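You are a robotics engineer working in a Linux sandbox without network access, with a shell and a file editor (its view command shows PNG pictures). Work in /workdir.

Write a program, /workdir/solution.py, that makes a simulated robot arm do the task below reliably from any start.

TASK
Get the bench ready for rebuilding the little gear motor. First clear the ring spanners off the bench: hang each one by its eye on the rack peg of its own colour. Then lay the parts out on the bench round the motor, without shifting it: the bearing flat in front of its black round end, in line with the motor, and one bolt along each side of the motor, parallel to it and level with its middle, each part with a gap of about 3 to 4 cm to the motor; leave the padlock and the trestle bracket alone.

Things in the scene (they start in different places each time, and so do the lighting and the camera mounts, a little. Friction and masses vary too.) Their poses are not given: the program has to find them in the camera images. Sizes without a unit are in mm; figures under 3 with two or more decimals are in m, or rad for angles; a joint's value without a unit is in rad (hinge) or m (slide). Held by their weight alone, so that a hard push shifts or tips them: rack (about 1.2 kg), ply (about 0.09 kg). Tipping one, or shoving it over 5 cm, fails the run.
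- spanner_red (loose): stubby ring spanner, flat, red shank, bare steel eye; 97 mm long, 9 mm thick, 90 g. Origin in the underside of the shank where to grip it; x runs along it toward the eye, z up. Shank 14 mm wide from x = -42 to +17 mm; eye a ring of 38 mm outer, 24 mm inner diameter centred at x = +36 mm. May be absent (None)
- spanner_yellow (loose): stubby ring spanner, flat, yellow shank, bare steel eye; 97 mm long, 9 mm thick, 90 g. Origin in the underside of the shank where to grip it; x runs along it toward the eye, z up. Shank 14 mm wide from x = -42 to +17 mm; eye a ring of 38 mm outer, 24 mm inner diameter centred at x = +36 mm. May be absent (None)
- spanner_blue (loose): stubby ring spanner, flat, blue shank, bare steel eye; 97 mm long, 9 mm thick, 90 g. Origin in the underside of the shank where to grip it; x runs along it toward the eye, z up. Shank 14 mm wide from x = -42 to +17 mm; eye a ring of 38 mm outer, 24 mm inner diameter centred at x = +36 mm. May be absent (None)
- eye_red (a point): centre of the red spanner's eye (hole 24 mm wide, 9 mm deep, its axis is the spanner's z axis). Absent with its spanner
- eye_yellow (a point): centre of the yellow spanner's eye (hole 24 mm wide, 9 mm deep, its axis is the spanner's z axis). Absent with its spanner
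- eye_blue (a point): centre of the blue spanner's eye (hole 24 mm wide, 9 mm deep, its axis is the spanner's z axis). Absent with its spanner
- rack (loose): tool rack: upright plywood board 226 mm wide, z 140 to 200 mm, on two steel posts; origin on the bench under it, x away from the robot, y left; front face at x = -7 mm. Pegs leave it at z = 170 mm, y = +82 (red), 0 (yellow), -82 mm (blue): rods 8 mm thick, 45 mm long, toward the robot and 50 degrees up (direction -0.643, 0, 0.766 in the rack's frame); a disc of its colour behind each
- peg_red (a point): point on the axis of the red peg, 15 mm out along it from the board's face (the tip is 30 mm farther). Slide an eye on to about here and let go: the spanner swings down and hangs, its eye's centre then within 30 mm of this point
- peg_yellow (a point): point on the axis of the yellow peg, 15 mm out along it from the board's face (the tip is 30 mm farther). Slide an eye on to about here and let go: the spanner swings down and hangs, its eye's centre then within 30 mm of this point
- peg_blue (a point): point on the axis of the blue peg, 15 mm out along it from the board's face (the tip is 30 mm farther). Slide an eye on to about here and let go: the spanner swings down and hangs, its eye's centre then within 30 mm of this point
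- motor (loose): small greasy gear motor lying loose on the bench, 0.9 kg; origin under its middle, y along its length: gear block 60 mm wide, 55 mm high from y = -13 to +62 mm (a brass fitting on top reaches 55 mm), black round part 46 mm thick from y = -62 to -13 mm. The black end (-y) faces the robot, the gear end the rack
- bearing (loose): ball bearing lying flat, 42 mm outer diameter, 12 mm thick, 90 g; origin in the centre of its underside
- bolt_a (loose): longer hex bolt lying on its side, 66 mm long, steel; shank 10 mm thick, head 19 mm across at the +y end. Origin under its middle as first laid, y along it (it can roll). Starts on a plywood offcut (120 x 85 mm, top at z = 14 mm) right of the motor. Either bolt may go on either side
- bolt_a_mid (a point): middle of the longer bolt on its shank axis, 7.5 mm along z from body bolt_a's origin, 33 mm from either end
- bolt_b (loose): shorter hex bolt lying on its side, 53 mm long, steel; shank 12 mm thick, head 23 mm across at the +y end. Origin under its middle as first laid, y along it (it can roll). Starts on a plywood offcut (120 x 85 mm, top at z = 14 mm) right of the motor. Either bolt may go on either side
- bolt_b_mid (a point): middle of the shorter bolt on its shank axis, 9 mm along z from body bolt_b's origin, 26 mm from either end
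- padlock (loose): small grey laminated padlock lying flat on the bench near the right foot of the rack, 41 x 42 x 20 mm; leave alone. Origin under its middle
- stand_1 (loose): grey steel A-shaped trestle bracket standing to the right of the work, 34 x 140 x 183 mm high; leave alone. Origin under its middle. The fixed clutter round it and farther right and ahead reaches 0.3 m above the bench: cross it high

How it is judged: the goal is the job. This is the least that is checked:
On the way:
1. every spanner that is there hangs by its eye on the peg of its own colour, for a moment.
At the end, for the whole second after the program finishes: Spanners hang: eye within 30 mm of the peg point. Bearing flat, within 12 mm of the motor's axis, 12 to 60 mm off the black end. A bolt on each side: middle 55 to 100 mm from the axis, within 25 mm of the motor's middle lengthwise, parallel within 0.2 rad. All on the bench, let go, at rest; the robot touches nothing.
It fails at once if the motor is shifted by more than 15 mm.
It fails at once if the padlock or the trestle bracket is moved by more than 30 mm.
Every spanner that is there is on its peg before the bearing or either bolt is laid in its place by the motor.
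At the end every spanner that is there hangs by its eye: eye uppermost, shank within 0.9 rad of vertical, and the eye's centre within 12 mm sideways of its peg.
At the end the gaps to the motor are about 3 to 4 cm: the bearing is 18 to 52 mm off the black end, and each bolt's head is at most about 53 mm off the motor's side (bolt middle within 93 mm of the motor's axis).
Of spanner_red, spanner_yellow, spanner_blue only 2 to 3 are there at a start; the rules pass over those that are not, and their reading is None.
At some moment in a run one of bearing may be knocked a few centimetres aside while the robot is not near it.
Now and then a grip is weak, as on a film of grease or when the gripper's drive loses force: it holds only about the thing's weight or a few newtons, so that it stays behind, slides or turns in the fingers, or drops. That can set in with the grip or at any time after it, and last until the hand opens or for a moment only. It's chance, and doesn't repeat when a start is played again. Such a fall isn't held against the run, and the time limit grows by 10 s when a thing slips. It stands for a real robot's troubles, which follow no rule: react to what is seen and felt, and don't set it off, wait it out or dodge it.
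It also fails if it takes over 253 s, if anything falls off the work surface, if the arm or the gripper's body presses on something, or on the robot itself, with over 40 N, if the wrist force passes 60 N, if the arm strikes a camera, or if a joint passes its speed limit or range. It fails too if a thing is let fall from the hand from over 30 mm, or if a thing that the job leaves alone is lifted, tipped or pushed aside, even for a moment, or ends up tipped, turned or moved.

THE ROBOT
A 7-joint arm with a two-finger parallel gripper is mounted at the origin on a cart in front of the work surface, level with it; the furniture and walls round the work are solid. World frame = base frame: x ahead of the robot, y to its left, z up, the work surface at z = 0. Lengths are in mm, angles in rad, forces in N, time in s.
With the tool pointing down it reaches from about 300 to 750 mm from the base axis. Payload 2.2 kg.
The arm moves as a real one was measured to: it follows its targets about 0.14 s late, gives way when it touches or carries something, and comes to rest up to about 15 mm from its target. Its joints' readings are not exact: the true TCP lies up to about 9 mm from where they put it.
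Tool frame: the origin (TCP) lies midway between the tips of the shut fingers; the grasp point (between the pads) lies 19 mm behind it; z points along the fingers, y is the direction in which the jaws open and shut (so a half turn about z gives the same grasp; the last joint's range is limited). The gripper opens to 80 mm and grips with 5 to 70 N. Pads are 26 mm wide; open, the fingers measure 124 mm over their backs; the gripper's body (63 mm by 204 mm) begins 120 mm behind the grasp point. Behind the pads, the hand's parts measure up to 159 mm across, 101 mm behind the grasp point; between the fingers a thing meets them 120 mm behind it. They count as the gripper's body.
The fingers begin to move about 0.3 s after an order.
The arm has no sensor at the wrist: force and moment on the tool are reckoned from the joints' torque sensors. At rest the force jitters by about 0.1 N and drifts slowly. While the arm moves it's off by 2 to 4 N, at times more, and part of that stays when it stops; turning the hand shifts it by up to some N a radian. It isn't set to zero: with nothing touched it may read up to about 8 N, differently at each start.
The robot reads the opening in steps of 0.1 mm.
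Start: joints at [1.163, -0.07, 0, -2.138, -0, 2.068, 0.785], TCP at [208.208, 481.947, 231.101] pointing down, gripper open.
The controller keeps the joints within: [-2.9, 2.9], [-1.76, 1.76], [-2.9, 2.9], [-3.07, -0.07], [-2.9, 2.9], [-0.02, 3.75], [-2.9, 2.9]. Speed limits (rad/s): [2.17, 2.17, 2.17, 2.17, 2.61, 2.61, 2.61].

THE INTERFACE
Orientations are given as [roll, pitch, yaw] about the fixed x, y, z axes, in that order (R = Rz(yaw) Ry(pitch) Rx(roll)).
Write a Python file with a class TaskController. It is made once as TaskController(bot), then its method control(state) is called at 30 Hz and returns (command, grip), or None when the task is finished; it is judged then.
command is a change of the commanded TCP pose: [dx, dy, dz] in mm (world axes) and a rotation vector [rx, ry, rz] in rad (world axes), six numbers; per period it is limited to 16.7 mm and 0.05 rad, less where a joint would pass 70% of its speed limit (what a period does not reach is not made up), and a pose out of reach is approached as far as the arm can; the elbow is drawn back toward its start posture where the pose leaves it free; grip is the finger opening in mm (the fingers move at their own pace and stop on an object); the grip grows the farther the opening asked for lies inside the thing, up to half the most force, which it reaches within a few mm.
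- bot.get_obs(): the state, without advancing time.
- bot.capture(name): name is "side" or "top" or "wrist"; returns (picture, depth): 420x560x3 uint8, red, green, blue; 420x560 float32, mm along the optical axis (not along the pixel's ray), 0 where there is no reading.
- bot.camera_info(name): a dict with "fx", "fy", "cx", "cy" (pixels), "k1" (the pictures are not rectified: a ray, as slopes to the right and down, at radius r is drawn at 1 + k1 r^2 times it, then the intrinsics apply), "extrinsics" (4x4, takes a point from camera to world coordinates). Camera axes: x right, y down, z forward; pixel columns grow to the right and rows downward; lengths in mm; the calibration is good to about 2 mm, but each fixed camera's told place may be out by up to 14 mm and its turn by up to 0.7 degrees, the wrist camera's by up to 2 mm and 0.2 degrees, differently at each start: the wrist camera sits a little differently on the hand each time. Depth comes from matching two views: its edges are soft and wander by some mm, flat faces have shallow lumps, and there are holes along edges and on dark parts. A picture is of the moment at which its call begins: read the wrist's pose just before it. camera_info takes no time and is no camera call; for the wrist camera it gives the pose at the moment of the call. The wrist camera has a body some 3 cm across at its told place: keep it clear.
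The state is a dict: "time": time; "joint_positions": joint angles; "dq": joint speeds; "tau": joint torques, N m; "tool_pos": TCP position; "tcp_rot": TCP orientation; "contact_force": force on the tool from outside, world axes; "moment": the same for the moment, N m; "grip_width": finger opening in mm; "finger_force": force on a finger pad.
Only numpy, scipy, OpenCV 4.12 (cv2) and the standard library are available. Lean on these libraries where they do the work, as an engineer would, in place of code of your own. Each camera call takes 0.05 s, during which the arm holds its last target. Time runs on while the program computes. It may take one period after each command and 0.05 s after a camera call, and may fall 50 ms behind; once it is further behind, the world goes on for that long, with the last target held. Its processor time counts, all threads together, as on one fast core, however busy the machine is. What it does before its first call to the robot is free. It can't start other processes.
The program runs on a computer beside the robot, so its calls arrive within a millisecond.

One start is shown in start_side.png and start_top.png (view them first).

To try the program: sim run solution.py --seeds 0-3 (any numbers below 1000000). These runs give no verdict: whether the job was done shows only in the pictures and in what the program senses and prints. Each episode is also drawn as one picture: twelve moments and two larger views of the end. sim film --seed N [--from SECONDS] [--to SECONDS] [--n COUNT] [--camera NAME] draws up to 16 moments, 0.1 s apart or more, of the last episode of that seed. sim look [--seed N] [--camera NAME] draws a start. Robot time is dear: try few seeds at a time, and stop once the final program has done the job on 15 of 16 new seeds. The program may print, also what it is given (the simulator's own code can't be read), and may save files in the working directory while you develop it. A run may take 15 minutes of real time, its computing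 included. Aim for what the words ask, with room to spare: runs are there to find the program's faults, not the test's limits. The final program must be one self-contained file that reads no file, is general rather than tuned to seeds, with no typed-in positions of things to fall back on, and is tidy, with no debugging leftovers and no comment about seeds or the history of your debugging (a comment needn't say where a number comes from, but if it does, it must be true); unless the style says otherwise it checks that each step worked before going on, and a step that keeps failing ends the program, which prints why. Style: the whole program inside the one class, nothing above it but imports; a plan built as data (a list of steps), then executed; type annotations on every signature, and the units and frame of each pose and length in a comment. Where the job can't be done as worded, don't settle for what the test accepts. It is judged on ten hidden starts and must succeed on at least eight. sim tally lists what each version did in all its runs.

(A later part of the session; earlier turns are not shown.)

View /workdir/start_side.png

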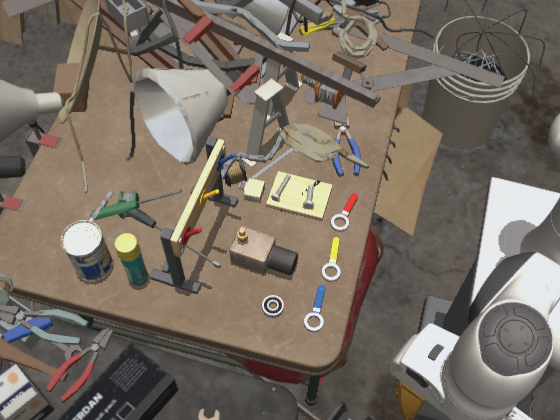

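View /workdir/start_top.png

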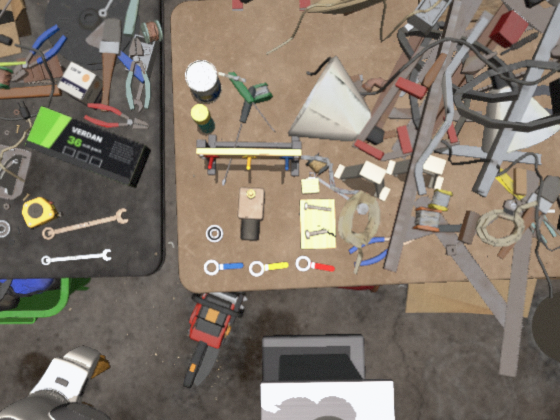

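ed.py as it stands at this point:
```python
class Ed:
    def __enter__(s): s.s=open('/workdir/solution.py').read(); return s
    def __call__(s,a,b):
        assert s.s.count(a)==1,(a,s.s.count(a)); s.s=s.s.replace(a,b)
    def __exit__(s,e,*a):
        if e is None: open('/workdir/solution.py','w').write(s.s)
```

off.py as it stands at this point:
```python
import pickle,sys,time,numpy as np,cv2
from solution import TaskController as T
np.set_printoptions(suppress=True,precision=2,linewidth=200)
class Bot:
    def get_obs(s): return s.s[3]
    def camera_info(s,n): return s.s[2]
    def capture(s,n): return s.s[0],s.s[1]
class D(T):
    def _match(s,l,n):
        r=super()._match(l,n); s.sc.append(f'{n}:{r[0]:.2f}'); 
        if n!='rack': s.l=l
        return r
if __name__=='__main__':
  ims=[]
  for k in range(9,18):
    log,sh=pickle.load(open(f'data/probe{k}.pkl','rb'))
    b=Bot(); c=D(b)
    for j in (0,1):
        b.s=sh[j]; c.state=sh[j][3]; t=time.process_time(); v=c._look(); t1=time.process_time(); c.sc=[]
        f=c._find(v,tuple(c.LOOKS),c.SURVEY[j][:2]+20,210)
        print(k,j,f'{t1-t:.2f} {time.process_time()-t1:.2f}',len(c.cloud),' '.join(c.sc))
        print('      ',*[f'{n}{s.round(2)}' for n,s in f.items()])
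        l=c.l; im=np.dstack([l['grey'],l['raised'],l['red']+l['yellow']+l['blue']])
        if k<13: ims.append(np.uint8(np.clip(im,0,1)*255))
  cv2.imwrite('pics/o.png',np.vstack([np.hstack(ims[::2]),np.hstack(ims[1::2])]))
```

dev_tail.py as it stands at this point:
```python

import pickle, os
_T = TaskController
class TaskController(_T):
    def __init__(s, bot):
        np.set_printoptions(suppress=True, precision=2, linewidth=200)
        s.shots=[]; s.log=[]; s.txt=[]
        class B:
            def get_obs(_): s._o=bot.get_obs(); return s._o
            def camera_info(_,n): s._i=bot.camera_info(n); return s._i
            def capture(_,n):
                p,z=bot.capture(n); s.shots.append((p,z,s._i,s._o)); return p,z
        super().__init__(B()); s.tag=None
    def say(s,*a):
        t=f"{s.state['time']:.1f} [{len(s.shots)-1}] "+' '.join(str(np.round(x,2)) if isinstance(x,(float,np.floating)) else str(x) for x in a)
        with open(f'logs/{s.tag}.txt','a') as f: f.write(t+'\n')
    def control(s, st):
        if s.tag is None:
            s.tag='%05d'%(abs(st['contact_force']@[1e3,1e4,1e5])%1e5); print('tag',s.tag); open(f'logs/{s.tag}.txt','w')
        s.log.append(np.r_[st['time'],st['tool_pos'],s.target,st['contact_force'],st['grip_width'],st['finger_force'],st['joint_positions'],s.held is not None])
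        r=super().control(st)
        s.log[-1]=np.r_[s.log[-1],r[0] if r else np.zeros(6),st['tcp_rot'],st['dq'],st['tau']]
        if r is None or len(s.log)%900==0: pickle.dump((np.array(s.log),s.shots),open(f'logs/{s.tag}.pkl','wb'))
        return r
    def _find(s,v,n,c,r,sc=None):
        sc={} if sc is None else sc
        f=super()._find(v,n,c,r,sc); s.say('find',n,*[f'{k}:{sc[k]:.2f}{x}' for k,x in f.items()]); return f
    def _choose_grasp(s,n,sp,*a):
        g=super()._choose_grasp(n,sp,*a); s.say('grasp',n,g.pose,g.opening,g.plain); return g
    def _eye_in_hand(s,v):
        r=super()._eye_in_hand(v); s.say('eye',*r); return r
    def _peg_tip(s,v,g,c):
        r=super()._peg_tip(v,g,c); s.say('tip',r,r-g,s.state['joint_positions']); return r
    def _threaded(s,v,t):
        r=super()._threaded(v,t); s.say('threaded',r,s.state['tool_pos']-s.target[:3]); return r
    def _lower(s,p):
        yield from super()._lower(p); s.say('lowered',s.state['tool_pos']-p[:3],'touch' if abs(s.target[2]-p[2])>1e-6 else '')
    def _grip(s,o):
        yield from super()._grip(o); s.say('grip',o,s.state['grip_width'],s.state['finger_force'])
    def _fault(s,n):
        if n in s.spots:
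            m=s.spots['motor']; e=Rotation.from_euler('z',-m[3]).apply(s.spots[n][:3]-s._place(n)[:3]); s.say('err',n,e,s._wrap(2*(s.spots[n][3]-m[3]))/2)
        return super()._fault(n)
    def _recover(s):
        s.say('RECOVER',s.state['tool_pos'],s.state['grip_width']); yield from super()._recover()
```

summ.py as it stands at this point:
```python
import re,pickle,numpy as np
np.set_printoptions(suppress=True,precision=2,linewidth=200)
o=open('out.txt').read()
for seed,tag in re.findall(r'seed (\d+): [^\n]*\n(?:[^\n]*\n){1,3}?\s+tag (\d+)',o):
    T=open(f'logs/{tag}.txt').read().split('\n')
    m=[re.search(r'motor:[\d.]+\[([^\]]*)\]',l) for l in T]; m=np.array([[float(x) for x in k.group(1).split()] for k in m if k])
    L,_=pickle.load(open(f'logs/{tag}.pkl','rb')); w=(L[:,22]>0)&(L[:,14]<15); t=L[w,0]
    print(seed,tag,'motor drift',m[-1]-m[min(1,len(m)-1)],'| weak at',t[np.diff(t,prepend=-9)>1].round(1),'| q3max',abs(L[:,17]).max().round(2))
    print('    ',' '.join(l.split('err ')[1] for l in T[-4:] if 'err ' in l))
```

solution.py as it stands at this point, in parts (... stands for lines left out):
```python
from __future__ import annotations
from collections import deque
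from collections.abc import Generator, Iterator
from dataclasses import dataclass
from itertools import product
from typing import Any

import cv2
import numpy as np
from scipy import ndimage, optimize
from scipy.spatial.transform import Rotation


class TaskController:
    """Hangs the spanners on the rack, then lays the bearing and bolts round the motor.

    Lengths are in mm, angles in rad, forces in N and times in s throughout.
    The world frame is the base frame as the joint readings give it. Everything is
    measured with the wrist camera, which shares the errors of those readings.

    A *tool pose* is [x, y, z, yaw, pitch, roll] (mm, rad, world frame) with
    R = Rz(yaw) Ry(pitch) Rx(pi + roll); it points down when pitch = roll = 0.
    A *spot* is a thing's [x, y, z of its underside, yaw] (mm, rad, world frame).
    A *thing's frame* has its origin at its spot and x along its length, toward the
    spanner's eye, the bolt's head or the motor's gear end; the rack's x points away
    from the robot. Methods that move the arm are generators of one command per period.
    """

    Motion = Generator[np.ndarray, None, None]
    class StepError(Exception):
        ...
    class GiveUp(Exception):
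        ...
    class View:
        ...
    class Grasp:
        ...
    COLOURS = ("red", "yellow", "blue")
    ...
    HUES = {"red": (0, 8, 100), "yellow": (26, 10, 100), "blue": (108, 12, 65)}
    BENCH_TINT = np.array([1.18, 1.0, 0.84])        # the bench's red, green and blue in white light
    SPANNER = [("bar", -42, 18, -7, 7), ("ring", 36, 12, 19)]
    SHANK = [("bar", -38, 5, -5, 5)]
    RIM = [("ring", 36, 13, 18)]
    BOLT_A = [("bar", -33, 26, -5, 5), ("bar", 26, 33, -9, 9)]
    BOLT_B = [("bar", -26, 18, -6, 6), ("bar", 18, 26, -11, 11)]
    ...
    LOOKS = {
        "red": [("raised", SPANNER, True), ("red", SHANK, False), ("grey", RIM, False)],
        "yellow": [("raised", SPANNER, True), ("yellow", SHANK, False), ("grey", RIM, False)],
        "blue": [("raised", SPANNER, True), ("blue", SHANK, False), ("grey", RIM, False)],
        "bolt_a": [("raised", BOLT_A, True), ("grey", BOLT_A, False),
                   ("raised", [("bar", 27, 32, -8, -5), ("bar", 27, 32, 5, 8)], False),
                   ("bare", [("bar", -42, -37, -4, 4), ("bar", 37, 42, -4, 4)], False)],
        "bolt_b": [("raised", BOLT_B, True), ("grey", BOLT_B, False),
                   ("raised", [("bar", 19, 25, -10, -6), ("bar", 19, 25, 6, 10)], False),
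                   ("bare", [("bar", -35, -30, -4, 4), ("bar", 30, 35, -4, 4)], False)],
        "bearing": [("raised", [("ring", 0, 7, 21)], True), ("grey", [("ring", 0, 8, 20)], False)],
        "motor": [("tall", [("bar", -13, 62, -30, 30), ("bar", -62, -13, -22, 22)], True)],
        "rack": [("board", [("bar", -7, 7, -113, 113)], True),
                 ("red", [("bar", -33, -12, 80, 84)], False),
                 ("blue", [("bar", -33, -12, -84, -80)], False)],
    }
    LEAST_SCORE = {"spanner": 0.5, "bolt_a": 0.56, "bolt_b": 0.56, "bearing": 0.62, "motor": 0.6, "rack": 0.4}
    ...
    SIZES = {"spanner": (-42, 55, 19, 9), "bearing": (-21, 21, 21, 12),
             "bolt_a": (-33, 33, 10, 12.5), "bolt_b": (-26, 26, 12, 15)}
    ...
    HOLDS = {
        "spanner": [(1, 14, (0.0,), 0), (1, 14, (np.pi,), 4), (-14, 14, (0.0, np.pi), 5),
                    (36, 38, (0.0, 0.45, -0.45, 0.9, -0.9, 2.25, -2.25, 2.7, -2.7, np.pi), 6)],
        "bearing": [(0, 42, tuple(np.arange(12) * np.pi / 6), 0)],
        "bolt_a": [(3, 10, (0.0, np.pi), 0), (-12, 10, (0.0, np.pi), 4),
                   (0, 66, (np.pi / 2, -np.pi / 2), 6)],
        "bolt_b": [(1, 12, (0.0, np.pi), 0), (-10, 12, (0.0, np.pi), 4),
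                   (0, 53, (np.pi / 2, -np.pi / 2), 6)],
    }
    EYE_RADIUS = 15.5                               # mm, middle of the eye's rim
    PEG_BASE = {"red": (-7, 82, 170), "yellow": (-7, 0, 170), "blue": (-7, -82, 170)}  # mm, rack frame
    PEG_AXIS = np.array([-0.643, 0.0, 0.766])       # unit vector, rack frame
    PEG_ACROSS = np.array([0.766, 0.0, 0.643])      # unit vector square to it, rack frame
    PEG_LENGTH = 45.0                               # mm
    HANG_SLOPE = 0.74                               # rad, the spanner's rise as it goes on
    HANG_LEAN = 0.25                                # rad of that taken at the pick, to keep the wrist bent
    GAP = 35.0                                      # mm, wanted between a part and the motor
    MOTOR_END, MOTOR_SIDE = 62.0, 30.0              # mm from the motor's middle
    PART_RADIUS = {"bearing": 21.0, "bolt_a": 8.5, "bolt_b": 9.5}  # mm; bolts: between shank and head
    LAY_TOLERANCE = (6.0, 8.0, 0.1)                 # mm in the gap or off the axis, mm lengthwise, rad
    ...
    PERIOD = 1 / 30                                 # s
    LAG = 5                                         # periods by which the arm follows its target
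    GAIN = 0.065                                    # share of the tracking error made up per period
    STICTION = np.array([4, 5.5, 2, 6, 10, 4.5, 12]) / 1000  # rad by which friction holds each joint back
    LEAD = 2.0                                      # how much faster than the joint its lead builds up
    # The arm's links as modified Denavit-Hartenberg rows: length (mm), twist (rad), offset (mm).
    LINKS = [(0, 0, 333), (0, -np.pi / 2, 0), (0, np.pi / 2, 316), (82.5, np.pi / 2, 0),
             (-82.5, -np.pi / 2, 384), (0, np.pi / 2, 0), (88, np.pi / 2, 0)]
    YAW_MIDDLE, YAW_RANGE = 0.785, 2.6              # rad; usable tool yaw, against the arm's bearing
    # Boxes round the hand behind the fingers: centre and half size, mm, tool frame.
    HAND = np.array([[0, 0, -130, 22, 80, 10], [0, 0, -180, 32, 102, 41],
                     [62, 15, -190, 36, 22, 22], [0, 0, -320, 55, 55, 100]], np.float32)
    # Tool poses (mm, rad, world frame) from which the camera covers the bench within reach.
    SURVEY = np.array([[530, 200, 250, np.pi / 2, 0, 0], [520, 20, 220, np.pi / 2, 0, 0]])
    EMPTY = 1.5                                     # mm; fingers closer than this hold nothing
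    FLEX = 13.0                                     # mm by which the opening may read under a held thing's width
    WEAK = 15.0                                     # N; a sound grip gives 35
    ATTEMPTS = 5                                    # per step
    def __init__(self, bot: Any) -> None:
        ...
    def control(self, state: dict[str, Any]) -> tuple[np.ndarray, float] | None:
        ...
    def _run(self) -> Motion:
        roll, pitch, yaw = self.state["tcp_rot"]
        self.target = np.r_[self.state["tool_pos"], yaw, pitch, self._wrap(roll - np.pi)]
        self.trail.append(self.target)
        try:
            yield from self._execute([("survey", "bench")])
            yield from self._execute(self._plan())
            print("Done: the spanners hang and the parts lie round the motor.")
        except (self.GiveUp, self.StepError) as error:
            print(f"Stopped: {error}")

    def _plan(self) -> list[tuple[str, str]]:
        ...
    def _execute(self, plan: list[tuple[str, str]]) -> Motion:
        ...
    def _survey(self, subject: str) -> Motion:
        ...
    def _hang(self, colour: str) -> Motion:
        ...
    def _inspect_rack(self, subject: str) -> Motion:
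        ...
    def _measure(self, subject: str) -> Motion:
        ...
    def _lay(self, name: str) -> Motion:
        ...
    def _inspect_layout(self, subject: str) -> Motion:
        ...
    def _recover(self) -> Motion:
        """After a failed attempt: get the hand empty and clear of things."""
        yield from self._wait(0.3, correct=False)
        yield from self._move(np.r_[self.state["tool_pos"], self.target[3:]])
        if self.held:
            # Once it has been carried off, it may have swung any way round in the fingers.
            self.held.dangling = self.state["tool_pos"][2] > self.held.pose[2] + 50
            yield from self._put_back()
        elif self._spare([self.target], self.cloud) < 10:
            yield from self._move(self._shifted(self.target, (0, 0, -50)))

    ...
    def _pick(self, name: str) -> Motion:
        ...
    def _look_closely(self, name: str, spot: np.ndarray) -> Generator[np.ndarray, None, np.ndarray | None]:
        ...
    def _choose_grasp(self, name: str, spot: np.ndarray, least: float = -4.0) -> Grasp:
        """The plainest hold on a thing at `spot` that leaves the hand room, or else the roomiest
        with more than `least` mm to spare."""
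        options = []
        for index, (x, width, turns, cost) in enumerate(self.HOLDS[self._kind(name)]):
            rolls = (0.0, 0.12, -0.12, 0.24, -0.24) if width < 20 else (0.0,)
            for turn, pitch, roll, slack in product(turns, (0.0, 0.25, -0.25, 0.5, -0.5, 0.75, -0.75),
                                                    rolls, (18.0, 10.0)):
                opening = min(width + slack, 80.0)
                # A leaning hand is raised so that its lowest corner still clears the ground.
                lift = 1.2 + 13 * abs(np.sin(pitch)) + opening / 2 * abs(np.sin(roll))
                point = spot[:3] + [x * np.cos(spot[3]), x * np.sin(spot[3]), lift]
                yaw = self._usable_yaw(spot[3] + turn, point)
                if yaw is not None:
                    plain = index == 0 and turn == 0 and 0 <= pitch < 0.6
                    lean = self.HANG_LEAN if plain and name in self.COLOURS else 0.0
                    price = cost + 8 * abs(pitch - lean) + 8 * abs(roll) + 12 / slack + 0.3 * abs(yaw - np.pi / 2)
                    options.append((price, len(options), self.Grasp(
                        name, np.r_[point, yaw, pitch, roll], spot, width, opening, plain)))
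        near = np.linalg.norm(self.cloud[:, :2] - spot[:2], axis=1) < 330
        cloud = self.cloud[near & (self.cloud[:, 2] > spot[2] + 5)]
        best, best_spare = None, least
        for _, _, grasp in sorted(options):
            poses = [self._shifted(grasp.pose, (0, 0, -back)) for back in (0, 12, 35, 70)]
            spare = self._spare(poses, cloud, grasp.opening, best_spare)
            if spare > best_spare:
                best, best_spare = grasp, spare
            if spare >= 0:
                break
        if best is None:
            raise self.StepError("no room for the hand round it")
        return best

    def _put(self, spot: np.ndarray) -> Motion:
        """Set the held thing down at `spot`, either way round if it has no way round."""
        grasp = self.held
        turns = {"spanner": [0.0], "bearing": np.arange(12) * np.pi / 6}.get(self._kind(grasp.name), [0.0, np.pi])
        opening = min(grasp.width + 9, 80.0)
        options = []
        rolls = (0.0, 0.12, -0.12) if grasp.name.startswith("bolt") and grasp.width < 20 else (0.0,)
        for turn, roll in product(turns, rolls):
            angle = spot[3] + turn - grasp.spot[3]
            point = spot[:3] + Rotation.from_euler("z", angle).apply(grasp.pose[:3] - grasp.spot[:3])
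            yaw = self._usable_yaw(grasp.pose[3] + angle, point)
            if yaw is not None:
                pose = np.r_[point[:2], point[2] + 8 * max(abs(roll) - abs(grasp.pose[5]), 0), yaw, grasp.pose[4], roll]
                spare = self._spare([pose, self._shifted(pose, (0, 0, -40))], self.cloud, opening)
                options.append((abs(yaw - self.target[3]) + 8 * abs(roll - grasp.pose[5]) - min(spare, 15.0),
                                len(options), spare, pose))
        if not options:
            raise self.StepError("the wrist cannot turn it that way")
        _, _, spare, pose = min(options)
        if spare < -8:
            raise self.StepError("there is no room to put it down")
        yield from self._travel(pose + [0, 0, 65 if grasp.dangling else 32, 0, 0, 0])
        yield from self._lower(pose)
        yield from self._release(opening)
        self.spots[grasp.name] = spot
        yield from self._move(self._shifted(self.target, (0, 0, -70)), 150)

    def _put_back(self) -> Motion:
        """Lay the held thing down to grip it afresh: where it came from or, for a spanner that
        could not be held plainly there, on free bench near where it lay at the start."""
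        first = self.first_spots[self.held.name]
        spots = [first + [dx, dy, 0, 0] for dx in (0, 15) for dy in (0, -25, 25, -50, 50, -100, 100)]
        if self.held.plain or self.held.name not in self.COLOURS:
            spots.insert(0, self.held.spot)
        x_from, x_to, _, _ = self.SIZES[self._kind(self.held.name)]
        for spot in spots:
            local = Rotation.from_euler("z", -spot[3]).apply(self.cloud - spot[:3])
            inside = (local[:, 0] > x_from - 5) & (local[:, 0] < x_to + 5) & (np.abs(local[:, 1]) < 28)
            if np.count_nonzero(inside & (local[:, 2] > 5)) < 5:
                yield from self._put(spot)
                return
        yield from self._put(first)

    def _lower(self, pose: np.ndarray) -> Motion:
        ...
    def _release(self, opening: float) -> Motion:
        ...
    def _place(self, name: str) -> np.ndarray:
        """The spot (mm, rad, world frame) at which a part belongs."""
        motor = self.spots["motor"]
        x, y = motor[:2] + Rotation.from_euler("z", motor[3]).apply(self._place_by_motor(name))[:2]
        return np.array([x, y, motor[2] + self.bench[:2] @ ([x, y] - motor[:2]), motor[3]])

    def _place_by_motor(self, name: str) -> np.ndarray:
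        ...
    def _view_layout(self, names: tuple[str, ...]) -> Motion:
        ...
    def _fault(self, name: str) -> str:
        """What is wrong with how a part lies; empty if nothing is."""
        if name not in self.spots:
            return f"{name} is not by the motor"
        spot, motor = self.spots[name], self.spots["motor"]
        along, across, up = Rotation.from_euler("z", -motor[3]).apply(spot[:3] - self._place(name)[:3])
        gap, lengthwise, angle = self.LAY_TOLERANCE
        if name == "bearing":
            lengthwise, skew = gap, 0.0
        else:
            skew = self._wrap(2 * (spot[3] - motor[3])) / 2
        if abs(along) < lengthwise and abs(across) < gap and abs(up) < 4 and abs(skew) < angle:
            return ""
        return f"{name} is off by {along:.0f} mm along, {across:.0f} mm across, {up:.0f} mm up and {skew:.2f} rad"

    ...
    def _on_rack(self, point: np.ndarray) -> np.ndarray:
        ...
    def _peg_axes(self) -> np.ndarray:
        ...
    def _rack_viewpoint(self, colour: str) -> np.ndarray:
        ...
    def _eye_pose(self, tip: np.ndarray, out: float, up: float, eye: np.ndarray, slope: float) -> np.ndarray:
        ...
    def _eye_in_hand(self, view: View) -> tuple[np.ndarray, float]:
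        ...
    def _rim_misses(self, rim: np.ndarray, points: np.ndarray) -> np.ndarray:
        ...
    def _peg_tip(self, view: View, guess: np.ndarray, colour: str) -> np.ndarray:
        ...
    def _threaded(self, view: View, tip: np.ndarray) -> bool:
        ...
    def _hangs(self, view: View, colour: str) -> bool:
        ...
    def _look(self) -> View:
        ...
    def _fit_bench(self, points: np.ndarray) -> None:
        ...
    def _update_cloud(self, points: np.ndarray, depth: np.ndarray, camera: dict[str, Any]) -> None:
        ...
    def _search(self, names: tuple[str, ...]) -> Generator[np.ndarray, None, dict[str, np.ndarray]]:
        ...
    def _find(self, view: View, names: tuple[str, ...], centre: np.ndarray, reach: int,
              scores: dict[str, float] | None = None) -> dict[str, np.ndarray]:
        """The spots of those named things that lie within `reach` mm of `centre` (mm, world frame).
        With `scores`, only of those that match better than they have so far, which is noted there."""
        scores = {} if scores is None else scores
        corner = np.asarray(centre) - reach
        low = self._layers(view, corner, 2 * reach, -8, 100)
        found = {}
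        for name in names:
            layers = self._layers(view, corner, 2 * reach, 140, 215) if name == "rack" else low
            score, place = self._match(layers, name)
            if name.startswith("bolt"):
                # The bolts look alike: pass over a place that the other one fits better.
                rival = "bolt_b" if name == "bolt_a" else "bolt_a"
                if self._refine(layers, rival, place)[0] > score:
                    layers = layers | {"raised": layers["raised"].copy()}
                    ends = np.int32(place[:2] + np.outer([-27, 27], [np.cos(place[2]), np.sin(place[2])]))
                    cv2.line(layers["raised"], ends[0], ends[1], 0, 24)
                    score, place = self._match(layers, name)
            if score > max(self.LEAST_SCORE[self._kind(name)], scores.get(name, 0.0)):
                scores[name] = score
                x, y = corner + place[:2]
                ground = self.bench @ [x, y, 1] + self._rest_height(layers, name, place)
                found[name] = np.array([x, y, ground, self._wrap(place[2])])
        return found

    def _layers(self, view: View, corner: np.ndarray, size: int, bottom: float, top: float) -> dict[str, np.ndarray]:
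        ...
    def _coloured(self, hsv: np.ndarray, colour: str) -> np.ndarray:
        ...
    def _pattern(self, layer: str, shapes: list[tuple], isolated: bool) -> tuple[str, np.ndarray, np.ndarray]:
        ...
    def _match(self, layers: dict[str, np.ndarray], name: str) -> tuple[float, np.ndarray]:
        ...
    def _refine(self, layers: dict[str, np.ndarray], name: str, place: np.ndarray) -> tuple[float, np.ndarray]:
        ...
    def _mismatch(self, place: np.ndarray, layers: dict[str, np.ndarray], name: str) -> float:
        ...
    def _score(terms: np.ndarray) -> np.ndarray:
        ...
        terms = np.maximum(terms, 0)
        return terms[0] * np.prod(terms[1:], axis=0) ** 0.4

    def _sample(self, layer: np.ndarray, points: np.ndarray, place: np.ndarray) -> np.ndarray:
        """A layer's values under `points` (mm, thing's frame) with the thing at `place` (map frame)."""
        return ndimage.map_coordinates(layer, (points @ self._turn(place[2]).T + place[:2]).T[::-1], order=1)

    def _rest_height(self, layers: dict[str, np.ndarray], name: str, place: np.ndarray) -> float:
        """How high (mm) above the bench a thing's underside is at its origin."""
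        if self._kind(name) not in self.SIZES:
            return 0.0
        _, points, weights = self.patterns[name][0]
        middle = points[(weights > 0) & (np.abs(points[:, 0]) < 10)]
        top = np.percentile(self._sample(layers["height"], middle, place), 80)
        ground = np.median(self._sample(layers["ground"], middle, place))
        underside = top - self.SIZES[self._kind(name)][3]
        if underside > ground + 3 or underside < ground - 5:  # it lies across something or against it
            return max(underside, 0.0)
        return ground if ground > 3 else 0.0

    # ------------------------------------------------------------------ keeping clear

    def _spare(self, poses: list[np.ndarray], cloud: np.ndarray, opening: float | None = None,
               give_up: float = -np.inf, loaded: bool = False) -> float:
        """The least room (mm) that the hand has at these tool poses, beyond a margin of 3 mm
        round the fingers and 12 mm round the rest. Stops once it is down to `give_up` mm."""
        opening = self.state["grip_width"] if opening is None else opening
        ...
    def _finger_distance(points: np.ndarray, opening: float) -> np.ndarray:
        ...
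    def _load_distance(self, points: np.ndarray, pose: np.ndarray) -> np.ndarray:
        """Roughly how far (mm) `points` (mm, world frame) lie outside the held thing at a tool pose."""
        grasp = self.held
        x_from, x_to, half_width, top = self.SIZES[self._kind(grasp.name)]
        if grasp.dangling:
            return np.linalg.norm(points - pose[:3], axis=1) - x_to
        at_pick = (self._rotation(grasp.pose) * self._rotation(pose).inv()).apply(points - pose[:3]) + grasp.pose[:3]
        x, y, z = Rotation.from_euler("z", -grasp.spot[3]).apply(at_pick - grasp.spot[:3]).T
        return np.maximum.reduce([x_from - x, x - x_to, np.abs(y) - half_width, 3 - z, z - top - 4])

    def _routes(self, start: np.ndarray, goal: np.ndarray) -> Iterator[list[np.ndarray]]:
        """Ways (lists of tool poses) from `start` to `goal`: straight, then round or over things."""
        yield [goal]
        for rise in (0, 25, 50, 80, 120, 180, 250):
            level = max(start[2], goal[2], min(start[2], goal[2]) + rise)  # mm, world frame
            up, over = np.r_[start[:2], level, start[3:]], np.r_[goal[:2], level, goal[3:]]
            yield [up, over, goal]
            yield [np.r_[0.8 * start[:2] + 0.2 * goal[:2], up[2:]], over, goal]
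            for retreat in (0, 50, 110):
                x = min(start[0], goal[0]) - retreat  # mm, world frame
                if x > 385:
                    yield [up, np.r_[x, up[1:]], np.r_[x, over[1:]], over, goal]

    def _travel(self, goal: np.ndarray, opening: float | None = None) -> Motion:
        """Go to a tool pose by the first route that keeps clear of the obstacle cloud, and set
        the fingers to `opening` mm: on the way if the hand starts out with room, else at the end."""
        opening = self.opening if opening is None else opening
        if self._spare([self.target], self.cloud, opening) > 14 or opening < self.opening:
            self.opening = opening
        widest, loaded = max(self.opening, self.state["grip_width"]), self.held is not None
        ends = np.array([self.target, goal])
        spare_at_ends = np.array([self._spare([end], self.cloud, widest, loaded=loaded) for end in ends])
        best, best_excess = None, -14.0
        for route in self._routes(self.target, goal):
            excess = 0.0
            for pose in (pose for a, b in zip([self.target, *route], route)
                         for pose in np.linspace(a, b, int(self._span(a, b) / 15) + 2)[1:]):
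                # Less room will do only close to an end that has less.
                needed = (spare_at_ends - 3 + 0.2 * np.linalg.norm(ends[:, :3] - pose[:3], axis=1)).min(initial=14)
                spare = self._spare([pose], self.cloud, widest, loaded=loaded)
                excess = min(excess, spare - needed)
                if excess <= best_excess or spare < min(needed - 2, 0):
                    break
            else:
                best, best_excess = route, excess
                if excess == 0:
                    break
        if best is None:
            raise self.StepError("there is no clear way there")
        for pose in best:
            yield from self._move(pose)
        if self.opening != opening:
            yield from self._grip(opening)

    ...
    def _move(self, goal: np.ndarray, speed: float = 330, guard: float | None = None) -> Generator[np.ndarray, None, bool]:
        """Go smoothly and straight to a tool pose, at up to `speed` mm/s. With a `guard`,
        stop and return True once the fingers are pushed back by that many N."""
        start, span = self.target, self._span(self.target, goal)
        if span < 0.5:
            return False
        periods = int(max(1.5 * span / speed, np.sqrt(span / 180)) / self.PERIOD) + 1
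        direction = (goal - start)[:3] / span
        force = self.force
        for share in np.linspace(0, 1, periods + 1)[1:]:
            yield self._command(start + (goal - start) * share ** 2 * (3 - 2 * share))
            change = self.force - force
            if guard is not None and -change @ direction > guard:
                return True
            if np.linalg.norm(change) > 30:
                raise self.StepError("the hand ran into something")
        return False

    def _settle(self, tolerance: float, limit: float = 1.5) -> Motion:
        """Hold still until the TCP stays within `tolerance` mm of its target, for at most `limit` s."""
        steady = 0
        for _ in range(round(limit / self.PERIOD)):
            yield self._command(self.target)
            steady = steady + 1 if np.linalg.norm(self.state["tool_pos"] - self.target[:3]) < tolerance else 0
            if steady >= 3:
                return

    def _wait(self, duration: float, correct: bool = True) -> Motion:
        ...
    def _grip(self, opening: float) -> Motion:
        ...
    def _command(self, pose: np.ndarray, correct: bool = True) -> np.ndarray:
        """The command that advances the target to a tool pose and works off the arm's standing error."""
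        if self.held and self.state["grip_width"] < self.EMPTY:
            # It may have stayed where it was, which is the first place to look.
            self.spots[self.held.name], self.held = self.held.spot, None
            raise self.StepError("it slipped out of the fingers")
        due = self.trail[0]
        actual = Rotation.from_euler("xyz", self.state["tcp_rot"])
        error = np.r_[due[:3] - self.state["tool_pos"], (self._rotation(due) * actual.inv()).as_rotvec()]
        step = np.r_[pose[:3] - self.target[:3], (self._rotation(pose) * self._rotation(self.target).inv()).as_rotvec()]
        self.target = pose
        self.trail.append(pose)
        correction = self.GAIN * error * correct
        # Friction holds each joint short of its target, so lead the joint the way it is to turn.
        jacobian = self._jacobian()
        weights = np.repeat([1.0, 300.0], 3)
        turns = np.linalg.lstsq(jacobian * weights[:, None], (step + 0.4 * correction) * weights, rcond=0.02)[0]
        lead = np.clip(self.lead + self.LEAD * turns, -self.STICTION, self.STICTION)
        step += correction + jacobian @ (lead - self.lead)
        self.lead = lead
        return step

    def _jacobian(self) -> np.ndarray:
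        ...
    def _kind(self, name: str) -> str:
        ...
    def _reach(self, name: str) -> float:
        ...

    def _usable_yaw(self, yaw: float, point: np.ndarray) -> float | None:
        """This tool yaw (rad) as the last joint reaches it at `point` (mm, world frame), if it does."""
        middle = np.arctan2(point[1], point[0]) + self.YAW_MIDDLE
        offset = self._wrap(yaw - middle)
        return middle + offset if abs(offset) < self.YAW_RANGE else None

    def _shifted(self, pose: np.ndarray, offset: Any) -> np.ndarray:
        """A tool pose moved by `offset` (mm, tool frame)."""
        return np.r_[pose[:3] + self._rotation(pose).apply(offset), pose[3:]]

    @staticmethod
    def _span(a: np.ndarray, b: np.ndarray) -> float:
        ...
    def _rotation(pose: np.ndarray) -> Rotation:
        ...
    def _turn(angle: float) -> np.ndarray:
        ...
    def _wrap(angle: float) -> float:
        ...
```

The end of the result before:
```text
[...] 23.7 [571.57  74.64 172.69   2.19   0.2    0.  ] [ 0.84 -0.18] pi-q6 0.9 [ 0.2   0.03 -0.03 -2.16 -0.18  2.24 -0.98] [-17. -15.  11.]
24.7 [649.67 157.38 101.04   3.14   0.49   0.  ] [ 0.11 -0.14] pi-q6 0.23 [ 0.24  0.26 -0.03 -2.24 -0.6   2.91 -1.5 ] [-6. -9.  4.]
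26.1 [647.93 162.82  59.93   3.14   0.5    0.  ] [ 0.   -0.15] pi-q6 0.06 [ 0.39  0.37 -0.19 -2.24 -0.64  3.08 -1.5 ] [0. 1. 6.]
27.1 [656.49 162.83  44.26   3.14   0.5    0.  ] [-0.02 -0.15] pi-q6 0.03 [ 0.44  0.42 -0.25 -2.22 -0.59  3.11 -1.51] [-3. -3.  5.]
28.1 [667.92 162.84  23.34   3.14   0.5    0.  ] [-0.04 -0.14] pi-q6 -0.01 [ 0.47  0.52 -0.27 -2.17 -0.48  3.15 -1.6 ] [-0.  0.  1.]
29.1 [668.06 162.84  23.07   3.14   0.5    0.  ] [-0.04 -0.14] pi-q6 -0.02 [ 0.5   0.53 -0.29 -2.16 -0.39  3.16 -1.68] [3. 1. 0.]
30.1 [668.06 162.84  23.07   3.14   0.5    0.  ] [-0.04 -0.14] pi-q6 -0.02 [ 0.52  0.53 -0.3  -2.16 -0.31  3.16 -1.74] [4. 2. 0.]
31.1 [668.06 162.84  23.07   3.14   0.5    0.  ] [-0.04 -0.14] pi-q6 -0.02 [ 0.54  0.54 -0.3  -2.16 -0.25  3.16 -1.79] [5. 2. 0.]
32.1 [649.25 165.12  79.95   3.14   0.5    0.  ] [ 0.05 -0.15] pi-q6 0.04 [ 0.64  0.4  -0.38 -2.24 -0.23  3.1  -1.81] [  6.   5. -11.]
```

```bash
cd /workdir; for f in logs/*.txt; do echo $(basename $f .txt) $(awk '/ grasp /{n=$4} /lowered/{t=($NF=="touch")?"T":""} /grip 0.0/{printf "%s:%s%s ",n,$5,t} / eye /&&!e{e=1; printf "(eye %s %s %s) ",$4,$5,$6}' $f); done
python3 - <<'E'
from ed import Ed
with Ed() as rep:
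    # wrist bend
    rep('''    def _shifted(self''','''    def _wrist_bend(self, pose: np.ndarray) -> float:
        """The angle (rad) between forearm and tool, in the arm's upright plane, at a tool pose.
        Below zero the wrist may flip over and run into its limits."""
        shoulder, (_, _, upper), (elbow, _, fore) = self.LINKS[0][2], self.LINKS[2], self.LINKS[4]
        wrist = self.LINKS[6][0]
        axis = self._rotation(pose).apply([0, 0, 1])
        x, y, z = pose[:3] - self.TOOL_LENGTH * axis
        tilt = np.arctan2(axis[:2] @ [x, y] / np.hypot(x, y), -axis[2])
        out, up = np.hypot(x, y) - wrist * np.cos(tilt), z - wrist * np.sin(tilt) - shoulder
        reach = np.hypot(out, up)
        corner = np.arccos(np.clip((reach ** 2 + fore ** 2 - upper ** 2) / (2 * reach * np.hypot(fore, elbow)), -1, 1))
        return float(np.arctan2(out, -up) - corner + np.arctan2(elbow, fore) - tilt)

    def _shifted(self''')
    rep('''    YAW_MIDDLE,''','''    TOOL_LENGTH = 312.0                             # mm from the last link's origin to the TCP
    YAW_MIDDLE,''')
    rep('''        best, best_excess = None, -14.0
''','''        least_bend = min(0.15, *(self._wrist_bend(end) - 0.05 for end in ends))  # rad
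        best, best_excess = None, -14.0
''')
    rep("if excess <= best_excess or spare < min(needed - 2, 0):","if excess <= best_excess or spare < min(needed - 2, 0) or self._wrist_bend(pose) < least_bend:")
    rep('''            for retreat in (0, 50, 110):
                x = min(start[0], goal[0]) - retreat  # mm, world frame
                if x > 385:
                    yield [up, np.r_[x, up[1:]], np.r_[x, over[1:]], over, goal]''','''            for retreat in (0, 50, 110):
                x = min(start[0], goal[0]) - retreat  # mm, world frame
                if x > 385:
                    # The hand is brought nearly upright for the crossing, to turn freely.
                    corners = [np.r_[x, end[1:4], np.clip(end[4:], -0.25, 0.25)] for end in (up, over)]
                    yield [up, *corners, over, goal]''')
    rep('''        for _, _, grasp in sorted(options):
''','''        for _, _, grasp in sorted(options):
            if self._wrist_bend(grasp.pose) < -0.08:
                continue
''')
    rep('''                spare = self._spare([pose, self._shifted(pose, (0, 0, -40))], self.cloud, opening)
''','''                spare = self._spare([pose, self._shifted(pose, (0, 0, -40))], self.cloud, opening)
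                if self._wrist_bend(pose) < -0.08:
                    continue
''')
    rep("< -0.08:\n                continue","< self.LEAST_BEND:\n                continue")
    rep("< -0.08:\n                    continue","< self.LEAST_BEND:\n                    continue")
    rep('''    YAW_MIDDLE,''','''    LEAST_BEND = -0.08                              # rad, of the wrist at a pick or a put
    YAW_MIDDLE,''')
    # guards
    rep('''        correction = self.GAIN''','''        if correct and np.linalg.norm(error[:3]) > 40:
            raise self.StepError("the arm cannot follow")
        correction = self.GAIN''')
    rep('''        yield from self._move(np.r_[self.state["tool_pos"], self.target[3:]])
''','''        self._start_from_here()
''')
    rep('''        roll, pitch, yaw = self.state["tcp_rot"]
        self.target = np.r_[self.state["tool_pos"], yaw, pitch, self._wrap(roll - np.pi)]
        self.trail.append(self.target)
''','''        self._start_from_here()
''')
    rep('''    def _settle(self''','''    def _start_from_here(self) -> None:
        """Take the pose that the arm is in as its target."""
        roll, pitch, yaw = self.state["tcp_rot"]
        yaw = self.target[3] + self._wrap(yaw - self.target[3])
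        self.target = np.r_[self.state["tool_pos"], yaw, pitch, self._wrap(roll - np.pi)]
        self.trail.extend([self.target] * self.LAG)

    def _settle(self''')
    rep('''        force = self.force
''','''        first_force = drifting_force = self.force
''')
    rep('''            change = self.force - force
            if guard is not None and -change @ direction > guard:
                return True
            if np.linalg.norm(change) > 30:
                raise self.StepError("the hand ran into something")''','''            if guard is not None and (first_force - self.force) @ direction > guard:
                return True
            # The force reading drifts as the hand turns; only a quick rise is a collision.
            drifting_force = 0.93 * drifting_force + 0.07 * self.force
            if np.linalg.norm(self.force - drifting_force) > 14:
                back = self.target + (start - self.target) * 50 / max(self._span(start, self.target), 50)
                for pose in np.linspace(self.target, back, 7):
                    yield self._command(pose, correct=False)
                raise self.StepError("the hand ran into something")''')
    # tilted things
    rep('''    A *spot* is a thing's [x, y, z of its underside, yaw] (mm, rad, world frame).''','''    A *spot* is a thing's [x, y, z of its underside, yaw, rise along its length]
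    (mm, rad, world frame); the rise is 0 unless it has fallen across something.''')
    rep('''                ground = self.bench @ [x, y, 1] + self._rest_height(layers, name, place)
                found[name] = np.array([x, y, ground, self._wrap(place[2])])''','''                height, rise = self._rest(layers, name, place)
                found[name] = np.array([x, y, self.bench @ [x, y, 1] + height, self._wrap(place[2]), rise])''')
    a=rep.s.index("    def _rest_height("); b=rep.s.index("    # ------------------------------------------------------------------ keeping clear")
    rep.s=rep.s[:a]+'''    def _rest(self, layers: dict[str, np.ndarray], name: str, place: np.ndarray) -> tuple[float, float]:
        """How high (mm) above the bench a thing's underside is at its origin, and its rise (rad)."""
        if self._kind(name) not in self.SIZES:
            return 0.0, 0.0
        x_from, x_to, _, thickness = self.SIZES[self._kind(name)]
        _, points, weights = self.patterns[name][0]
        points = points[weights > 0]
        heights = self._sample(layers["height"], points, place)
        stations = np.arange(x_from + 5, x_to - 9, 4)
        tops = [np.percentile(heights[np.abs(points[:, 0] - x) < 2], 75) for x in stations]
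        slope, top = stats.siegelslopes(tops, stations)
        ground = np.median(self._sample(layers["ground"], points[np.abs(points[:, 0]) < 10], place))
        if abs(slope) > 0.12 or not -5 < top - thickness - ground < 3:  # it lies across or against something
            return max(top - thickness, 0.0), float(np.arctan(slope))
        return (ground if ground > 3 else 0.0), 0.0

'''+rep.s[b:]
    rep("from scipy import ndimage, optimize","from scipy import ndimage, optimize, stats")
    rep("x * np.sin(spot[3]), lift]","x * np.sin(spot[3]), x * np.tan(spot[4]) + lift]")
    rep("lift = 1.2 + 13","lift = 0.6 + 13")
    rep("cloud = self.cloud[near & (self.cloud[:, 2] > spot[2] + 5)]","cloud = self.cloud[near]")
    rep("spare = self._spare(poses, cloud, grasp.opening, best_spare)","ground = grasp.pose[2] - 13 * abs(np.sin(grasp.pose[4]))\n            spare = self._spare(poses, cloud[cloud[:, 2] > ground + 4], grasp.opening, best_spare)")
    rep("first + [dx, dy, 0, 0]","first + [dx, dy, 0, 0, 0]")
    rep("([x, y] - motor[:2]), motor[3]])","([x, y] - motor[:2]), motor[3], 0.0])")
    rep('''        if self.held.plain or self.held.name not in self.COLOURS:
''','''        if self.held.spot[4] == 0 and (self.held.plain or self.held.name not in self.COLOURS):
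''')
    rep("plain = index == 0 and turn == 0 and 0 <= pitch < 0.6","plain = index == 0 and turn == 0 and 0 <= pitch < 0.6 and abs(spot[4]) < 0.2")
    rep('''        x, y, z = Rotation.from_euler("z", -grasp.spot[3]).apply(at_pick - grasp.spot[:3]).T''','''        x, y, z = Rotation.from_euler("ZY", [grasp.spot[3], -grasp.spot[4]]).inv().apply(at_pick - grasp.spot[:3]).T''')
    rep('''            point = spot[:3] + Rotation.from_euler("z", angle).apply(grasp.pose[:3] - grasp.spot[:3])
''','''            point = spot[:3] + Rotation.from_euler("z", angle).apply(grasp.pose[:3] - grasp.spot[:3])
            # A tilted thing lands on its lower end; a rolled hand must keep its lower finger up.
            point[2] += 40 * abs(np.tan(grasp.spot[4])) + 8 * max(abs(roll) - abs(grasp.pose[5]), 0)
''')
    rep("pose = np.r_[point[:2], point[2] + 8 * max(abs(roll) - abs(grasp.pose[5]), 0), yaw,","pose = np.r_[point, yaw,")
    rep('''        if abs(along) < lengthwise and abs(across) < gap and abs(up) < 4''','''        if abs(along) < lengthwise and abs(across) < gap and abs(up) < 4''')
s=open('dev_tail.py').read()
s=s.replace("s.shots.append((p,z,s._i,s._o))","s.shots.append((p,z.astype('f2'),s._i,s._o))").replace("(np.array(s.log),s.shots)","(np.array(s.log),s.shots[:36])").replace("%900==0","%300==0")
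open('dev_tail.py','w').write(s)
E
cat > a5.py <<'E'
from off import *
import glob
for tag in ('57036','22543','78840','46029','68261'):
    L,sh=pickle.load(open(f'logs/{tag}.pkl','rb')); b=Bot(); c=D(b); c.sc=[]
    for k in ((0,1,5,6,7) if tag=='57036' else (0,1,len(sh)-3,len(sh)-1)):
        b.s=sh[k]; c.state=sh[k][3]; v=c._look(); f=c._find(v,('red','yellow','blue','bolt_a','bolt_b','bearing'),c.state['tool_pos'][:2]+[40,30],210)
        print(tag,k,*[f'{n}[z{s[2]-c.bench@[s[0],s[1],1]:.1f} r{s[4]:.2f}]' for n,s in f.items()])
print(c._wrist_bend(np.array([571.1,264.03,176.25,0.04,-0.49,0])),c._wrist_bend(np.array([668.06,162.84,23.07,3.14,.5,0])))
E
python3 a5.py
```

```text
08706 red:10.71 (eye [37.43 1.24 -8.9) yellow:10.91 blue:6.67 bearing:35.75 bolt_a:4.24 bolt_a:4.24 bolt_a:4.24 bolt_b:6.56
22543 red:11.11 (eye [37.11 0.51 -9.37]) yellow:11.21 blue:11.21 blue:10.71 blue:11.21 bearing:38.48 bolt_a:6.56 bolt_b:8.69 bolt_b:8.69
25181 red:10.71 (eye [38.42 1.54 -9.32]) red:10.6 red:5.35 yellow:4.95 blue:5.66 bearing:35.55 bearing:35.75 bolt_b:6.56 bolt_a:4.24
42466 yellow:11.01 (eye [37.18 1.54 -9.7) blue:11.01 bearing:37.67 bolt_a:6.56 bolt_a:6.56 bolt_b:6.56
46029 red:11.01 (eye [37.42 1.9 -9.61]) yellow:11.01 blue:10.91 bearing:38.38 bolt_b:8.69 bolt_a:6.56
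54634 red:11.01 (eye [37.22 0.71 -9.28]) red:7.98
57036 yellow:11.21 (eye [37.5 1.88 -9.03]) yellow:0.5 yellow:0.5 yellow:0.5 yellow:0.5
66585 red:11.31 (eye [37.25 1.03 -8.56]) blue:11.31 blue:8.08 bearing:36.16 bolt_b:6.67 bolt_a:4.24 bolt_a:4.24
68261 red:11.01 (eye [37.34 -0.03 -9.28]) blue:11.11 bearing:38.48 bolt_a:6.56 bolt_b:8.69
68487 red:11.11 (eye [36.89 1.61 -9.62]) yellow:11.21 yellow:7.98 blue:7.88 bearing:33.23 bolt_a:4.34 bolt_a:4.24 bolt_b:6.56
78840 red:10.91 (eye [37.36 -0.14 -7.76]) yellow:11.21 blue:11.21 bearing:38.48 bolt_b:8.69 bolt_a:6.56
57036 0 yellow[z0.0 r0.00] blue[z0.0 r0.00] bearing[z0.0 r0.00]
57036 1 yellow[z0.0 r0.00] blue[z0.0 r0.00] bolt_a[z13.5 r0.00] bolt_b[z13.5 r0.00]
57036 5 yellow[z12.9 r-0.26] blue[z0.0 r0.00] bearing[z0.0 r0.00]
57036 6 yellow[z12.9 r-0.25] bolt_a[z13.5 r0.00] bolt_b[z13.5 r0.00]
57036 7 yellow[z12.8 r-0.24] bolt_a[z14.0 r0.00] bearing[z0.0 r0.00]
22543 0 red[z0.0 r0.00] blue[z0.0 r0.00] bearing[z0.0 r0.00]
22543 1 red[z0.0 r0.00] yellow[z0.0 r0.00] blue[z0.0 r0.00] bolt_a[z13.5 r0.00] bolt_b[z13.5 r0.00]
22543 33 bolt_a[z0.0 r0.00] bolt_b[z0.0 r0.00] bearing[z0.0 r0.00]
22543 35 bolt_a[z0.0 r0.00] bolt_b[z0.0 r0.00] bearing[z0.0 r0.00]
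78840 0 red[z0.0 r0.00] yellow[z0.0 r0.00] bearing[z0.0 r0.00]
78840 1 red[z0.0 r0.00] yellow[z0.0 r0.00] blue[z0.0 r0.00] bolt_a[z13.5 r0.00] bolt_b[z13.5 r0.00]
78840 27 bolt_a[z13.5 r0.00] bearing[z0.0 r0.00]
78840 29 bolt_a[z0.0 r0.00] bolt_b[z0.0 r0.00] bearing[z0.0 r0.00]
46029 0 yellow[z0.0 r0.00] blue[z0.0 r0.00] bearing[z0.0 r0.00]
46029 1 red[z0.0 r0.00] yellow[z0.0 r0.00] blue[z0.0 r0.00] bolt_a[z13.5 r0.00] bolt_b[z13.5 r0.00]
46029 26 bolt_a[z13.5 r0.00]
46029 28 bolt_a[z0.0 r0.00] bolt_b[z0.0 r0.00] bearing[z0.0 r0.00]
68261 0 red[z0.0 r0.00] blue[z0.0 r0.00] bearing[z0.0 r0.00]
68261 1 red[z0.0 r0.00] blue[z0.0 r0.00] bolt_a[z13.5 r0.00] bolt_b[z13.5 r0.00]
68261 22 bolt_b[z13.5 r0.00]
68261 24 bolt_a[z0.0 r0.00] bolt_b[z0.0 r0.00] bearing[z0.0 r0.00]
0.29710875515423063 -0.038416559852859855
```

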